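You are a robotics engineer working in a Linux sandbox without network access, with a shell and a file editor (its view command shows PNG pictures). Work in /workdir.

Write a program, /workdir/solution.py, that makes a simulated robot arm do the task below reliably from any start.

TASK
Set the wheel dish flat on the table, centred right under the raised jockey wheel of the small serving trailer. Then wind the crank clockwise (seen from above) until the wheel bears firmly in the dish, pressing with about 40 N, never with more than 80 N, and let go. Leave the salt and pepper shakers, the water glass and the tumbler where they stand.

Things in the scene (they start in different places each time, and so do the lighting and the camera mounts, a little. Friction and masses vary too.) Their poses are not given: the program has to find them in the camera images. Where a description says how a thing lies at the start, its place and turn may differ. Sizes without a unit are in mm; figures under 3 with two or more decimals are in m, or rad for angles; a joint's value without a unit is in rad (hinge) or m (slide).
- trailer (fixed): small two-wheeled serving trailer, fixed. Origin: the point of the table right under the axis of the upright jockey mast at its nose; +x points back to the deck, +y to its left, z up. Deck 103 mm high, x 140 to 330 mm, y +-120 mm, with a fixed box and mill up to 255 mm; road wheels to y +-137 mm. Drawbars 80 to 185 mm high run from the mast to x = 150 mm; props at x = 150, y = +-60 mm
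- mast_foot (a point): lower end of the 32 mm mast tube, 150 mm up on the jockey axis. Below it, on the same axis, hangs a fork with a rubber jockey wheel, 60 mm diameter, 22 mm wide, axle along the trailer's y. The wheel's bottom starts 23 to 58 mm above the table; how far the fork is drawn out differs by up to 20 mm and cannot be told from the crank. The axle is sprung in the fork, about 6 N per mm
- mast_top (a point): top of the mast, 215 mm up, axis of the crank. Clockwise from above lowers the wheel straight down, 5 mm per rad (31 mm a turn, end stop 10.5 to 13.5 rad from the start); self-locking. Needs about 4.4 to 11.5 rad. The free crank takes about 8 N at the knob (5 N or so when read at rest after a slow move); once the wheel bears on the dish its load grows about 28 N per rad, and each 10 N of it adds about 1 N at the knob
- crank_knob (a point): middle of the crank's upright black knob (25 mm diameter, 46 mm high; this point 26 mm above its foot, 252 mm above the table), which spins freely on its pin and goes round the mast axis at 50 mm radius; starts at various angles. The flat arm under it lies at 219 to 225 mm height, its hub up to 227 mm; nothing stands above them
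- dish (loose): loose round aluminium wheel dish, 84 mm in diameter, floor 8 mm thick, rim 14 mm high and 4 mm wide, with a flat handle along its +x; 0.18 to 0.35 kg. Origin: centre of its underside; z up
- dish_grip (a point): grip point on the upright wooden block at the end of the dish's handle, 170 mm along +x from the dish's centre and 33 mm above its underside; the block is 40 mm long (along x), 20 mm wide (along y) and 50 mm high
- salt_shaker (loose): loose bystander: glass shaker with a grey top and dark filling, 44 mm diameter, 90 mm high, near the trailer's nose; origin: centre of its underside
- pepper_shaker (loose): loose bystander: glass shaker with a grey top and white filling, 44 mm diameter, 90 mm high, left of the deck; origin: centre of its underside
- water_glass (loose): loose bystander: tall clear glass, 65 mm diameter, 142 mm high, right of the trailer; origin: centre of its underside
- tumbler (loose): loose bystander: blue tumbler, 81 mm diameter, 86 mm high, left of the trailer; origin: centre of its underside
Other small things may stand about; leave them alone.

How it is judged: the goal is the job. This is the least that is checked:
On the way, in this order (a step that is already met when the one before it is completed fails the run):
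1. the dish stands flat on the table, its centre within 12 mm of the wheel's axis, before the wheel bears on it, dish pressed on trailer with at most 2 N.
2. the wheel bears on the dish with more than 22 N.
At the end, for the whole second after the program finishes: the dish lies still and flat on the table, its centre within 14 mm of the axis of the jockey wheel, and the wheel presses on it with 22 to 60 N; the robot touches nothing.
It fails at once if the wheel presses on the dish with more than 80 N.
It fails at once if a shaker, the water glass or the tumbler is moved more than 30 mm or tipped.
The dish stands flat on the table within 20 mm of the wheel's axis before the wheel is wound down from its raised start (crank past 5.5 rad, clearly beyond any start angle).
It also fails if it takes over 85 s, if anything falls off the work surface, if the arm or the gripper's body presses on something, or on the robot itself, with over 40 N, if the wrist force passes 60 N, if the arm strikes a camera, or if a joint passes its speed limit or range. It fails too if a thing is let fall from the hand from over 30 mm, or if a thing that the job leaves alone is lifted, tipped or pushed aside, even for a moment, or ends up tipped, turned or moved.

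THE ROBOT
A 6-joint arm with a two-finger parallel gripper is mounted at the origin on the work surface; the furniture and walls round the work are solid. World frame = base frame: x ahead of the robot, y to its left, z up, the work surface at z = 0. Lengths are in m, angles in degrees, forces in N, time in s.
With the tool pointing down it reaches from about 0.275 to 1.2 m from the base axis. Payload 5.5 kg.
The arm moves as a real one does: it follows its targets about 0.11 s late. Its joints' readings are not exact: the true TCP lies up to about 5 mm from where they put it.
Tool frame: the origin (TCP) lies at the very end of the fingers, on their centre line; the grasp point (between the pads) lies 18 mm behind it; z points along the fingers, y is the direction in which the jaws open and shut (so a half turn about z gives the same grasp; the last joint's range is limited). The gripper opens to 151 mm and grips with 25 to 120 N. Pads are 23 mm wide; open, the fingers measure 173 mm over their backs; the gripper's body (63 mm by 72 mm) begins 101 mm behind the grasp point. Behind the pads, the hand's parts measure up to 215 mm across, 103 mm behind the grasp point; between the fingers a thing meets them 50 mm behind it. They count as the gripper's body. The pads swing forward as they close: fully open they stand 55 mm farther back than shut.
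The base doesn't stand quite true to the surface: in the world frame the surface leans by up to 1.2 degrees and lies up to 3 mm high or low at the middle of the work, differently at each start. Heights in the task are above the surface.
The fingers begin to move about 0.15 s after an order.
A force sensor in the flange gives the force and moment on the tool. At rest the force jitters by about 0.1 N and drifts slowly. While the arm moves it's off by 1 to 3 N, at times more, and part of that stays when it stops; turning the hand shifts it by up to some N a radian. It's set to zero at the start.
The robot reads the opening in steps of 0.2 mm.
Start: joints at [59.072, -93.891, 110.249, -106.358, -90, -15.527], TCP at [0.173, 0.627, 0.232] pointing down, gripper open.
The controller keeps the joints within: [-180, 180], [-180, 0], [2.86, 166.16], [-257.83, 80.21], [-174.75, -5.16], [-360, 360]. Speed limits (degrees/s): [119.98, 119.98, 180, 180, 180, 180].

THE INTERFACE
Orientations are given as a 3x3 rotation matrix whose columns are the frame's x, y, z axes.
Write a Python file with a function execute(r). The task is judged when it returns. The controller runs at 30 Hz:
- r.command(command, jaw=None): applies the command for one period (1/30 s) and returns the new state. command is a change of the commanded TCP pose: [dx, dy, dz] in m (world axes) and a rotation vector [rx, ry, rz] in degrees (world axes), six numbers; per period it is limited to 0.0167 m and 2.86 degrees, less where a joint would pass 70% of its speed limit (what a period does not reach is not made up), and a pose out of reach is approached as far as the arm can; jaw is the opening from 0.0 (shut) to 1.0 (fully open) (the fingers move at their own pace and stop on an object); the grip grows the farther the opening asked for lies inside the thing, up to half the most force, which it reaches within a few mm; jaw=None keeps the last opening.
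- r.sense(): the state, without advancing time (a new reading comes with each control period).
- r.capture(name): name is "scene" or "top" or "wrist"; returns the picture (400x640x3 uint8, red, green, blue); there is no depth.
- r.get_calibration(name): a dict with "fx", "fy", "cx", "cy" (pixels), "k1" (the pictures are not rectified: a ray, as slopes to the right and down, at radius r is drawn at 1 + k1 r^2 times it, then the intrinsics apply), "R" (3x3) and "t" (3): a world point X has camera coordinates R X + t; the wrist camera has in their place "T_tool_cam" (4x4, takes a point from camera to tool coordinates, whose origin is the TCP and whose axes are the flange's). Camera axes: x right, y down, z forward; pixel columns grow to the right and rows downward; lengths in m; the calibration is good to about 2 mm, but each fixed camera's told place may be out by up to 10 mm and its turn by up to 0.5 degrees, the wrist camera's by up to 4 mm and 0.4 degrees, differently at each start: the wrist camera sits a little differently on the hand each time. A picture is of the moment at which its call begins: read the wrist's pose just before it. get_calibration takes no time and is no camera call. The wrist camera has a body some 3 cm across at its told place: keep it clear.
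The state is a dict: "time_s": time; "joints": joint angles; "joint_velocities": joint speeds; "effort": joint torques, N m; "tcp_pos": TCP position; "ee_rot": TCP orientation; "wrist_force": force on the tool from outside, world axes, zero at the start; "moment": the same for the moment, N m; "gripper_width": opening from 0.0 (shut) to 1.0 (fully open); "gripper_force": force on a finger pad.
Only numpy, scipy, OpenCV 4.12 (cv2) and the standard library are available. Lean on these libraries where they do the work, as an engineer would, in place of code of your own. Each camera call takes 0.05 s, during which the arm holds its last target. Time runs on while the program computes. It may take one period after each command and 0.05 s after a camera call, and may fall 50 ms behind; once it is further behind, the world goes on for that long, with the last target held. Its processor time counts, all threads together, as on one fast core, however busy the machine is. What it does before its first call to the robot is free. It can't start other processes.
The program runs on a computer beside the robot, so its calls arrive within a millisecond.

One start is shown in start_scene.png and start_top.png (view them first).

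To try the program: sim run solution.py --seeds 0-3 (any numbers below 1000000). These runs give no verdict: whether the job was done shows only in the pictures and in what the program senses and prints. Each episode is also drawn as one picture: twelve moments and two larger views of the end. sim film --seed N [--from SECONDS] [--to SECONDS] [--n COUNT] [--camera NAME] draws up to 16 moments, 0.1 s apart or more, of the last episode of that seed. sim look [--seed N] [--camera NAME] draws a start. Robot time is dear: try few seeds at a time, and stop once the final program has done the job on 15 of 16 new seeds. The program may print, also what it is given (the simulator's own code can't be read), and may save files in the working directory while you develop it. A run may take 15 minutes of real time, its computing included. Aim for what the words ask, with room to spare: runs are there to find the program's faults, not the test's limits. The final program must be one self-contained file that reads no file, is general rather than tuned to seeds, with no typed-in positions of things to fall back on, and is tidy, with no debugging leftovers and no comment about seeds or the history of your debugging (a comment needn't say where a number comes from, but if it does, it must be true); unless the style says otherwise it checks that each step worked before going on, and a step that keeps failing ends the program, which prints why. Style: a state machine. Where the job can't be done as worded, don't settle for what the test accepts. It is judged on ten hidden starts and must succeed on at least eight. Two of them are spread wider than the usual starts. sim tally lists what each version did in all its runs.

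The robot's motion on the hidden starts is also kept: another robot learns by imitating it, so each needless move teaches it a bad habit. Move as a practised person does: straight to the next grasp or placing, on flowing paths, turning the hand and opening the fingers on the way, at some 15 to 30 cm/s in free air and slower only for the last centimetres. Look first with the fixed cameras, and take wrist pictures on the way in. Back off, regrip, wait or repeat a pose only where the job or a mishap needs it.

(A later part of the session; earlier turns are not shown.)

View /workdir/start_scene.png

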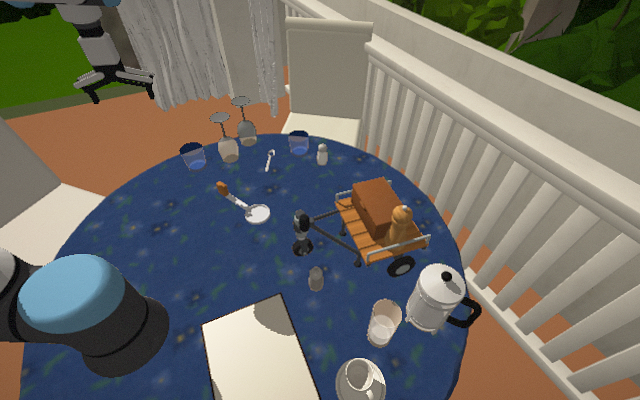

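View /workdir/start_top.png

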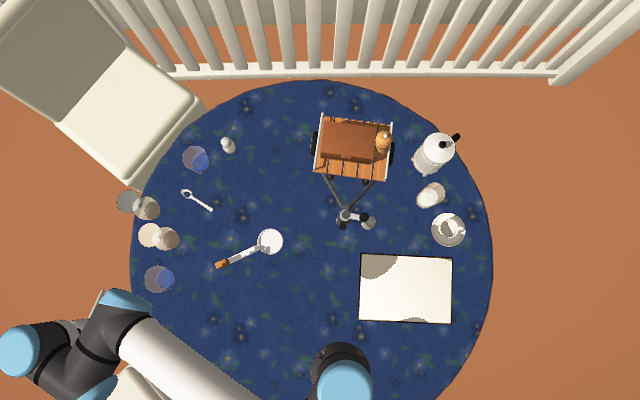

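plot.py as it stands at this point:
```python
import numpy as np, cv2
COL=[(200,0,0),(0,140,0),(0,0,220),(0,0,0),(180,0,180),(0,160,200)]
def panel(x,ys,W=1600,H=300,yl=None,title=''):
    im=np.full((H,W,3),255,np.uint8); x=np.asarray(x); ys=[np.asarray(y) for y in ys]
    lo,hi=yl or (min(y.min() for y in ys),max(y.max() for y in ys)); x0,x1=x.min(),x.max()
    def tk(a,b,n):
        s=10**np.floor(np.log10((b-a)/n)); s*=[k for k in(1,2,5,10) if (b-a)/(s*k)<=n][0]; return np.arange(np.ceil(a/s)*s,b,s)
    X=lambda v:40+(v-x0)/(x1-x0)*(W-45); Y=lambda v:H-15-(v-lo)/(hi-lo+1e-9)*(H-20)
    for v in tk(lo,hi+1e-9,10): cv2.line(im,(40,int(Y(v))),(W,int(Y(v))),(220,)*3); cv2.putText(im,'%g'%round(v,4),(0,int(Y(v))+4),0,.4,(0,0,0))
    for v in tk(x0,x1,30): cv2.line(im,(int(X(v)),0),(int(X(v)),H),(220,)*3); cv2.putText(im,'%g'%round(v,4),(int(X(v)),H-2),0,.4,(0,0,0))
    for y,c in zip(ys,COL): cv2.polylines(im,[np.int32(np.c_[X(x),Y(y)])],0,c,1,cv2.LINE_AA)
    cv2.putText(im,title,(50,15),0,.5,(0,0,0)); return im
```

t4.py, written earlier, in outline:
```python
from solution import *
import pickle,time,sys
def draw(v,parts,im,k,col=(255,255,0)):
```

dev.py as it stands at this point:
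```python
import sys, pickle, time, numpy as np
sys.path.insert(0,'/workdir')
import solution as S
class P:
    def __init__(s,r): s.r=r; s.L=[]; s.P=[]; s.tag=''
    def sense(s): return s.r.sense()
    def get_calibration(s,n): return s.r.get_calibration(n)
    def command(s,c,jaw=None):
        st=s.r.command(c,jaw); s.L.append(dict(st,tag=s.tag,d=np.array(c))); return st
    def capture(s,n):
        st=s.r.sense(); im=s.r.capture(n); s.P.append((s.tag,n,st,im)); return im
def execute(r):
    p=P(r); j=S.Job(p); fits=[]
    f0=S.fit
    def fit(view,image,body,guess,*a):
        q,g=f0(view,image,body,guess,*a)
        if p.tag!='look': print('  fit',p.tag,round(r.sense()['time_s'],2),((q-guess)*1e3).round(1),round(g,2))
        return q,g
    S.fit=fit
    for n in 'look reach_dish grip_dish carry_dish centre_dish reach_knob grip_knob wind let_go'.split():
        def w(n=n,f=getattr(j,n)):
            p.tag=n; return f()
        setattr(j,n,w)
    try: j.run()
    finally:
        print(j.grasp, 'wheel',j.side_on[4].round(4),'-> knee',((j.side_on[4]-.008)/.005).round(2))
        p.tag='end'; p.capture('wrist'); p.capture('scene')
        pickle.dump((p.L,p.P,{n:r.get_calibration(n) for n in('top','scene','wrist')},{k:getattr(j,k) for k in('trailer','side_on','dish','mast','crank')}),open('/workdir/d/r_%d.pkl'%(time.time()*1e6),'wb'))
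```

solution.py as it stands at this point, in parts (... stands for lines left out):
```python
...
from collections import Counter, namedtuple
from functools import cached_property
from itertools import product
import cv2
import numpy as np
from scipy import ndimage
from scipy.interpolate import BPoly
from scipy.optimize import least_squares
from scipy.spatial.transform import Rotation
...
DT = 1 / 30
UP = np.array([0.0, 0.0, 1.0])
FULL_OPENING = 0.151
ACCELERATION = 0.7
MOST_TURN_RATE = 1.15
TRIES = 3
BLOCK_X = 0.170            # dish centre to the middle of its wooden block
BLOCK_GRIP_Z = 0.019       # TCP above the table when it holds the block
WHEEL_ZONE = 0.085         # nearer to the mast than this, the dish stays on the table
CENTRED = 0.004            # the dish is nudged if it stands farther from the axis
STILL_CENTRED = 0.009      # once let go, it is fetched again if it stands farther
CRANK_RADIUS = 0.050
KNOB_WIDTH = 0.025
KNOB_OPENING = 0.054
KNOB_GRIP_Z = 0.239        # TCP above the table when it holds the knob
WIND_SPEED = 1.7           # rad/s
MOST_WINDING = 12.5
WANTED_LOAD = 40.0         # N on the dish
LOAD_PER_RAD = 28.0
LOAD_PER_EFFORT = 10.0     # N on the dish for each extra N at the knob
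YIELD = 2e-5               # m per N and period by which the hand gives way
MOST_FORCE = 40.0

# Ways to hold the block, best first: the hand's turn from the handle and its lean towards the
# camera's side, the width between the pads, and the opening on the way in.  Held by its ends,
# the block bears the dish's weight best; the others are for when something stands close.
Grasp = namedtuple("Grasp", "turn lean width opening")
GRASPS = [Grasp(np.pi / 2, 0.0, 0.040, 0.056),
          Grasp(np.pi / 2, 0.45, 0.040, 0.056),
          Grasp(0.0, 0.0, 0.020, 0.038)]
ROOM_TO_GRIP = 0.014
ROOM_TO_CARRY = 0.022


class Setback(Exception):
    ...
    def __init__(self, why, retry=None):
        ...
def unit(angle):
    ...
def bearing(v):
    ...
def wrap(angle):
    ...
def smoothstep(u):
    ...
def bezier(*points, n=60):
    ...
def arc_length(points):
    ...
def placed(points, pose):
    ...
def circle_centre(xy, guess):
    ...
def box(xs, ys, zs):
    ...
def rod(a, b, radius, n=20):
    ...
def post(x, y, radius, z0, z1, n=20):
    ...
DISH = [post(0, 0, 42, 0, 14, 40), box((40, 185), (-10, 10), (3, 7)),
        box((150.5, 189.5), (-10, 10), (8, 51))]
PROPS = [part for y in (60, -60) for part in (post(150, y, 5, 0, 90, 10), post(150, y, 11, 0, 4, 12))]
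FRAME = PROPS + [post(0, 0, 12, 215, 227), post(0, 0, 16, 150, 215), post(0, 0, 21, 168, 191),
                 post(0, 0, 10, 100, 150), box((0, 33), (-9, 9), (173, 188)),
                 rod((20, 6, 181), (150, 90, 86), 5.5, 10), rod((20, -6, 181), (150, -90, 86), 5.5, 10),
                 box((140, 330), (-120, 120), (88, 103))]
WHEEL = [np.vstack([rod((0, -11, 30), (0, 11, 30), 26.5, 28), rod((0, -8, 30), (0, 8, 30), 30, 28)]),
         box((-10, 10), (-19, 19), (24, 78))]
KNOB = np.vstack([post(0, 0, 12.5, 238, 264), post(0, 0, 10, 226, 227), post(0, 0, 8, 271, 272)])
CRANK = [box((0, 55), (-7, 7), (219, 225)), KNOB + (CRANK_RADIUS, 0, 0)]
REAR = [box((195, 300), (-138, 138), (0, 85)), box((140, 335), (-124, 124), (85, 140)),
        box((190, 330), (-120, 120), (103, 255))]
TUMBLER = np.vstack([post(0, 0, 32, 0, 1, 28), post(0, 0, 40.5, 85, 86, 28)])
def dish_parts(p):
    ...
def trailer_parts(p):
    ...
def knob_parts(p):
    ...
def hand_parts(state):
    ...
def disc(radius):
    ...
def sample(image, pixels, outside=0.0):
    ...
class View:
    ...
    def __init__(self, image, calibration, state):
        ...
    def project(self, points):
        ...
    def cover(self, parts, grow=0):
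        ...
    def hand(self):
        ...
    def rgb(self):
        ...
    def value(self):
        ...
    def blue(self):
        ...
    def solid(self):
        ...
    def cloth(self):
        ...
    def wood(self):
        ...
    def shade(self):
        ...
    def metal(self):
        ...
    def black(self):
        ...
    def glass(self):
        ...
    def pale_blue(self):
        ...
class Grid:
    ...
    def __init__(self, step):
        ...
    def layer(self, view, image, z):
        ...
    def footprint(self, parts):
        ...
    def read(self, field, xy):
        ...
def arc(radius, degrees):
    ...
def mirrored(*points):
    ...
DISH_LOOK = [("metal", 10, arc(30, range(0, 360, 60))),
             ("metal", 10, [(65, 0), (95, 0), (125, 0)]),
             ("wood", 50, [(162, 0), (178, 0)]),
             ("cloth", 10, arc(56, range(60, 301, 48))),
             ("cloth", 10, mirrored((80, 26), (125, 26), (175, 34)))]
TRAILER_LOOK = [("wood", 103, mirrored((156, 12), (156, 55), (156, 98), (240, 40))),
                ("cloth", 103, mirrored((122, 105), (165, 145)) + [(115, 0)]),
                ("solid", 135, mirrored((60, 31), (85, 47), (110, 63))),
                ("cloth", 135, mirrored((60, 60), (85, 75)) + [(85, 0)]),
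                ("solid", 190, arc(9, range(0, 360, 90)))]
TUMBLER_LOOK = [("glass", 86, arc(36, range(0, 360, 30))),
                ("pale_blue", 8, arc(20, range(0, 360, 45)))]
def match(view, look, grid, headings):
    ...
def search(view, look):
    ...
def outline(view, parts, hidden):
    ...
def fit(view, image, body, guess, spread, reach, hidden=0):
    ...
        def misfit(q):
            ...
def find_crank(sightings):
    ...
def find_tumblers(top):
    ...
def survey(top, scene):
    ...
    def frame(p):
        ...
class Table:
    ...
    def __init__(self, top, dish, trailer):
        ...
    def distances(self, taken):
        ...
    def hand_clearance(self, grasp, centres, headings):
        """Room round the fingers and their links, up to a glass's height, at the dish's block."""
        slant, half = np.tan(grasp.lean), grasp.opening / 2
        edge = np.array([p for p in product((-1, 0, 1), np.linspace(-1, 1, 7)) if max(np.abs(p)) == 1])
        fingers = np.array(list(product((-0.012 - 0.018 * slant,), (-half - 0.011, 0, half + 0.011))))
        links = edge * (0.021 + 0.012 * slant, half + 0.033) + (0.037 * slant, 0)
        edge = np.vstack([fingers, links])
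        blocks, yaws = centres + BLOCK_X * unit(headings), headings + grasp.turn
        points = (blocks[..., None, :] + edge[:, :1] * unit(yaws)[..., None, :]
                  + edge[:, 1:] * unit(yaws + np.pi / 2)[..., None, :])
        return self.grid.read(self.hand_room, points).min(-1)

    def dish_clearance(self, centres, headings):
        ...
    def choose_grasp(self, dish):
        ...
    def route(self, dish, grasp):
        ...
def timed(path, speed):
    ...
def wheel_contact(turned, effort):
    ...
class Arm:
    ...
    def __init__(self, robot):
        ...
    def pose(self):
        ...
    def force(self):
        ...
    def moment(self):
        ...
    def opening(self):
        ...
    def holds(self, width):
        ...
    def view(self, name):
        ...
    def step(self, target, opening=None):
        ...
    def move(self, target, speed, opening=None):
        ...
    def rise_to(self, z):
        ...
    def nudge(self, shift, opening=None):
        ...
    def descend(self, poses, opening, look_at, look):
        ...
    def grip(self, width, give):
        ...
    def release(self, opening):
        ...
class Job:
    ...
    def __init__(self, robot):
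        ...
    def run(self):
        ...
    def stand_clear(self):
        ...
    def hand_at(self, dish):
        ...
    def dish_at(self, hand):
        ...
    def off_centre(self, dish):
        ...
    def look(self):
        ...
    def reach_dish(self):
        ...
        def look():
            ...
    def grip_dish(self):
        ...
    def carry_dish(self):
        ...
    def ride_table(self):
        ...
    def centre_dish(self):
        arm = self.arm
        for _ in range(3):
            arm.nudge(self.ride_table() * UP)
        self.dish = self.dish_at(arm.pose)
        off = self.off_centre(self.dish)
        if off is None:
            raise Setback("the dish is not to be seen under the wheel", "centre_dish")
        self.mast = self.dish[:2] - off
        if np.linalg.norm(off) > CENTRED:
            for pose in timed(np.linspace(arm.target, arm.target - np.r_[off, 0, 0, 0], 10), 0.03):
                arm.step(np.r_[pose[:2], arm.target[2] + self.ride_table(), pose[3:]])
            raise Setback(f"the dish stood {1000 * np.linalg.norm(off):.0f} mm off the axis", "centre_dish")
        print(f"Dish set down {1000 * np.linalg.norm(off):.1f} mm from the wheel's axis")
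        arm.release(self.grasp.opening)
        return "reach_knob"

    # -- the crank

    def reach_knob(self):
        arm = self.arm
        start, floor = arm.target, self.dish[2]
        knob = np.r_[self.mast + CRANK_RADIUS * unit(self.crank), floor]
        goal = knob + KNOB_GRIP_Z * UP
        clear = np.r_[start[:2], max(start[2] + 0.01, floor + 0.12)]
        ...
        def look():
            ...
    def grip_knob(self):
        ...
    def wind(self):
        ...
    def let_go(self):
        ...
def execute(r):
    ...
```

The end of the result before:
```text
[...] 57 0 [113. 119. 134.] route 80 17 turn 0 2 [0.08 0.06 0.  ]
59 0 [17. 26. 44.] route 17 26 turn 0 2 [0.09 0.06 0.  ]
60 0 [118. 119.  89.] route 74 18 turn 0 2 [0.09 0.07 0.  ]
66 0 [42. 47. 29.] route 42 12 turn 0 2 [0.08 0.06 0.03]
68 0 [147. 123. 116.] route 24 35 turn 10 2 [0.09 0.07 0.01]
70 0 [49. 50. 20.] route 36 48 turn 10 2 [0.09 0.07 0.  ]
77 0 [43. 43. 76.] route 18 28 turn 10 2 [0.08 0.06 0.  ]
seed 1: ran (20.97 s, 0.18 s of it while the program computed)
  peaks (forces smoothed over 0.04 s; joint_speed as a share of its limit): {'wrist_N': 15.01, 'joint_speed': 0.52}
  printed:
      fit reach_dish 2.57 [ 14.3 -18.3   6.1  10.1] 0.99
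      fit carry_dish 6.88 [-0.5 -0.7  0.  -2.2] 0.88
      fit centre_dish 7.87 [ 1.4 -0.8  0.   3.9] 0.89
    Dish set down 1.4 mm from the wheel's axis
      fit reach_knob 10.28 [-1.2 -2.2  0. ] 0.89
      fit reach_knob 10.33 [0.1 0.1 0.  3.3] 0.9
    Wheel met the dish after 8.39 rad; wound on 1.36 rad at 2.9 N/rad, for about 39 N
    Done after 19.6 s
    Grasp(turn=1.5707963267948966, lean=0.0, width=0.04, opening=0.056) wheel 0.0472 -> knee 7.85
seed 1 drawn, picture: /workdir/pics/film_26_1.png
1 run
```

```bash
cd /workdir; cat > an.py <<'E'
from solution import *
from plot import panel
from t4 import draw
import pickle,glob,sys
np.set_printoptions(suppress=True,linewidth=200)
n=int(sys.argv[1]); out=[];pics=[]
for f in sorted(glob.glob('d/r_*.pkl'))[-n:]:
    L,P,C,J=pickle.load(open(f,'rb'))
    g=lambda k:np.array([l[k] for l in L]); t=g('time_s');p=g('tcp_pos');F=g('wrist_force');M=g('moment');tag=g('tag')
    print({str(k):round(float(t[tag==k][0]),1) for k in dict.fromkeys(tag)},'gaps',[(round(float(t[i]),1),round(float(d),2)) for i,d in enumerate(np.diff(t)) if d>.04])
    v=np.linalg.norm(np.gradient(p,t,axis=0),axis=1)
    row=[panel(t,[v*100,p[:,2]*100,g('gripper_width')*15.1],W=950,H=230,title='v z w'),panel(t,(F-F[tag=='grip_dish'][3]).T,W=950,H=230,title='F')]
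    i=np.where(tag=='wind')[0]
    if len(i)>30:
        k=np.where(tag=='grip_knob')[0][3:6]; c=circle_centre(p[i,:2],J['mast']); an=np.unwrap(bearing(p[i,:2]-c)); f=(F[i]-F[k].mean(0)); m=M[i]-M[k].mean(0); fm=np.c_[-m[:,1],m[:,0]]; lev=(fm*f[:,:2]).sum()/(f[:,:2]**2).sum()
        row.append(panel(an[0]-an,[(f[:,:2]*unit(an+np.pi/2)).sum(1),(fm*unit(an+np.pi/2)).sum(1)/lev,(f[:,:2]*unit(an)).sum(1),f[:,2]],W=950,H=330,title='wind lever %.3f'%lev))
        print('  circle-dish',((c-J['dish'][:2])*1e3).round(1))
    else: row.append(np.zeros((330,950,3),np.uint8))
    W=[View(x[3],C['wrist'],x[2]) for x in P if x[1]=='wrist' and x[0] in('reach_knob',)]; ims=[]
    for w in W[:1]:
        T0=np.r_[J['mast'],J['dish'][2],J['trailer'][3],J['side_on'][4],J['crank']]
        T,q=fit(w,w.solid,trailer_parts,T0,[.006,.006,.003,.02,0,.1],8,w.hand)
        D,q2=fit(w,w.solid,dish_parts,np.r_[J['dish'][:2],T[2],J['dish'][3]],[.006,.006,0,.02],6,w.hand|w.cover(trailer_parts(T),2))
        print('  wrist: dish-mast',((D-T[:4])[:2]*1e3).round(1),round(q,2),round(q2,2))
        im=cv2.resize(w.image,None,fx=2,fy=2); draw(w,dish_parts(D)+hand_parts(w.state),im,2,(255,0,0)); ims.append(im[250:550,450:925,::-1])
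    w=[x for x in P if x[1]=='wrist'][0]; w=View(w[3],C['wrist'],w[2]); im=w.image.copy(); draw(w,hand_parts(w.state),im,1,(255,0,0)); ims.append(im[100:400,80:555,::-1])
    while len(ims)<2: ims.append(ims[0]*0)
    out.append(np.vstack(row+[np.hstack(ims)]))
if len(out)%2 and len(out)>1: out.append(out[0]*0)
cv2.imwrite('z.png',np.vstack([np.hstack(out[i:i+2]) for i in range(0,len(out),2)]))
E
cat > e2.py <<'E'
exec(open('ed.py').read())
rep('np.pi / 2, 0.45,','np.pi / 2, 0.52,')
rep('(0.021 + 0.012 * slant, half + 0.033) + (0.037 * slant, 0)','(0.021 + 0.007 * slant, half + 0.033) + (0.044 * slant, 0)')
open('solution.py','w').write(s)
E
python3 e2.py; sim run dev.py --seeds 35; sim run dev.py --seeds 41; sim run dev.py --seeds 54; python3 an.py 4
```

View /workdir/z.png

```text
seed 35: ran (18.63 s, 0.28 s of it while the program computed)
  peaks (forces smoothed over 0.04 s; joint_speed as a share of its limit): {'wrist_N': 13.51, 'joint_speed': 0.25}
  printed:
      fit reach_dish 2.73 [ 4.5 -7.2  0.5 -0.7] 0.98
      fit carry_dish 7.12 [ 3.2 -0.3  0.   4. ] 0.87
      fit centre_dish 8.17 [ 0.4  0.1  0.  13.8] 0.79
    Dish set down 0.7 mm from the wheel's axis
      fit reach_knob 10.55 [ 0.  -0.8  0. ] 1.0
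      fit reach_knob 10.6 [-0.3  1.1  0.   7.6] 0.82
    Wheel met the dish after 3.90 rad; wound on 1.38 rad at 2.8 N/rad, for about 39 N
    Done after 17.2 s
    Grasp(turn=0.0, lean=0.0, width=0.02, opening=0.038) wheel 0.027 -> knee 3.8
seed 35 drawn, picture: /workdir/pics/film_27_35.png
1 run
seed 41: ran (19.3 s, 0.25 s of it while the program computed)
  peaks (forces smoothed over 0.04 s; joint_speed as a share of its limit): {'wrist_N': 13.78, 'joint_speed': 0.42}
  printed:
      fit reach_dish 3.0 [ 9.  -6.1  7.1  5.4] 0.91
      fit carry_dish 6.35 [ 0.4  1.1  0.  -8.9] 0.87
      fit centre_dish 7.3 [  0.3   0.4   0.  -10.3] 0.9
    Dish set down 0.7 mm from the wheel's axis
      fit reach_knob 9.78 [-0.2  1.7  0. ] 1.0
      fit reach_knob 9.83 [-0.5  0.8  0.  -7. ] 0.9
    Wheel met the dish after 6.39 rad; wound on 1.34 rad at 3.2 N/rad, for about 39 N
    Done after 17.9 s
    Grasp(turn=1.5707963267948966, lean=0.52, width=0.04, opening=0.056) wheel 0.0394 -> knee 6.28
seed 41 drawn, picture: /workdir/pics/film_28_41.png
1 run
seed 54: ran (19.99 s, 0.24 s of it while the program computed)
  peaks (forces smoothed over 0.04 s; joint_speed as a share of its limit): {'wrist_N': 22.11, 'joint_speed': 0.34}
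  printed:
      fit reach_dish 2.99 [-8.   1.6 -1.6 -5.3] 1.0
      fit carry_dish 8.57 [-2.1 -1.2  0.  -6.1] 0.89
      fit centre_dish 9.69 [ 1.1 -0.8  0.   1. ] 0.85
    Dish set down 1.2 mm from the wheel's axis
      fit reach_knob 12.18 [-0.5 -3.6  0. ] 1.0
      fit reach_knob 12.22 [-0.  -0.   0.   1.7] 0.86
    Wheel met the dish after 3.65 rad; wound on 1.34 rad at 3.0 N/rad, for about 39 N
    Done after 18.6 s
    Grasp(turn=1.5707963267948966, lean=0.0, width=0.04, opening=0.056) wheel 0.023 -> knee 3.0
seed 54 drawn, picture: /workdir/pics/film_29_54.png
1 run
{'reach_dish': 0.3, 'grip_dish': 4.0, 'carry_dish': 4.8, 'centre_dish': 7.8, 'reach_knob': 8.2, 'grip_knob': 11.5, 'wind': 12.3, 'let_go': 18.4} gaps [(2.5, 0.08), (6.8, 0.08), (7.8, 0.08), (10.2, 0.13)]
  circle-dish [-2.7  0.6]
  wrist: dish-mast [ 0.6 -2.4] 0.77 1.0
{'reach_dish': 0.4, 'grip_dish': 4.2, 'carry_dish': 5.0, 'centre_dish': 8.1, 'reach_knob': 8.5, 'grip_knob': 11.8, 'wind': 12.5, 'let_go': 16.1} gaps [(2.7, 0.08), (7.1, 0.08), (8.1, 0.08), (10.5, 0.13)]
  circle-dish [-1.1 -2.1]
  wrist: dish-mast [-1.4 -0.1] 0.68 0.98
{'reach_dish': 0.4, 'grip_dish': 4.5, 'carry_dish': 5.3, 'centre_dish': 7.2, 'reach_knob': 7.6, 'grip_knob': 11.0, 'wind': 11.8, 'let_go': 16.8} gaps [(3.0, 0.08), (6.3, 0.08), (7.2, 0.08), (9.7, 0.13)]
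  circle-dish [-1.9  1.1]
  wrist: dish-mast [ 2.4 -1.6] 0.58 0.9
{'reach_dish': 0.4, 'grip_dish': 4.5, 'carry_dish': 5.3, 'centre_dish': 9.6, 'reach_knob': 10.0, 'grip_knob': 13.4, 'wind': 14.1, 'let_go': 17.5} gaps [(2.9, 0.08), (8.5, 0.08), (9.6, 0.08), (12.1, 0.13)]
  circle-dish [-1.2 -0.4]
  wrist: dish-mast [ 0.5 -2.8] 0.54 0.93
```

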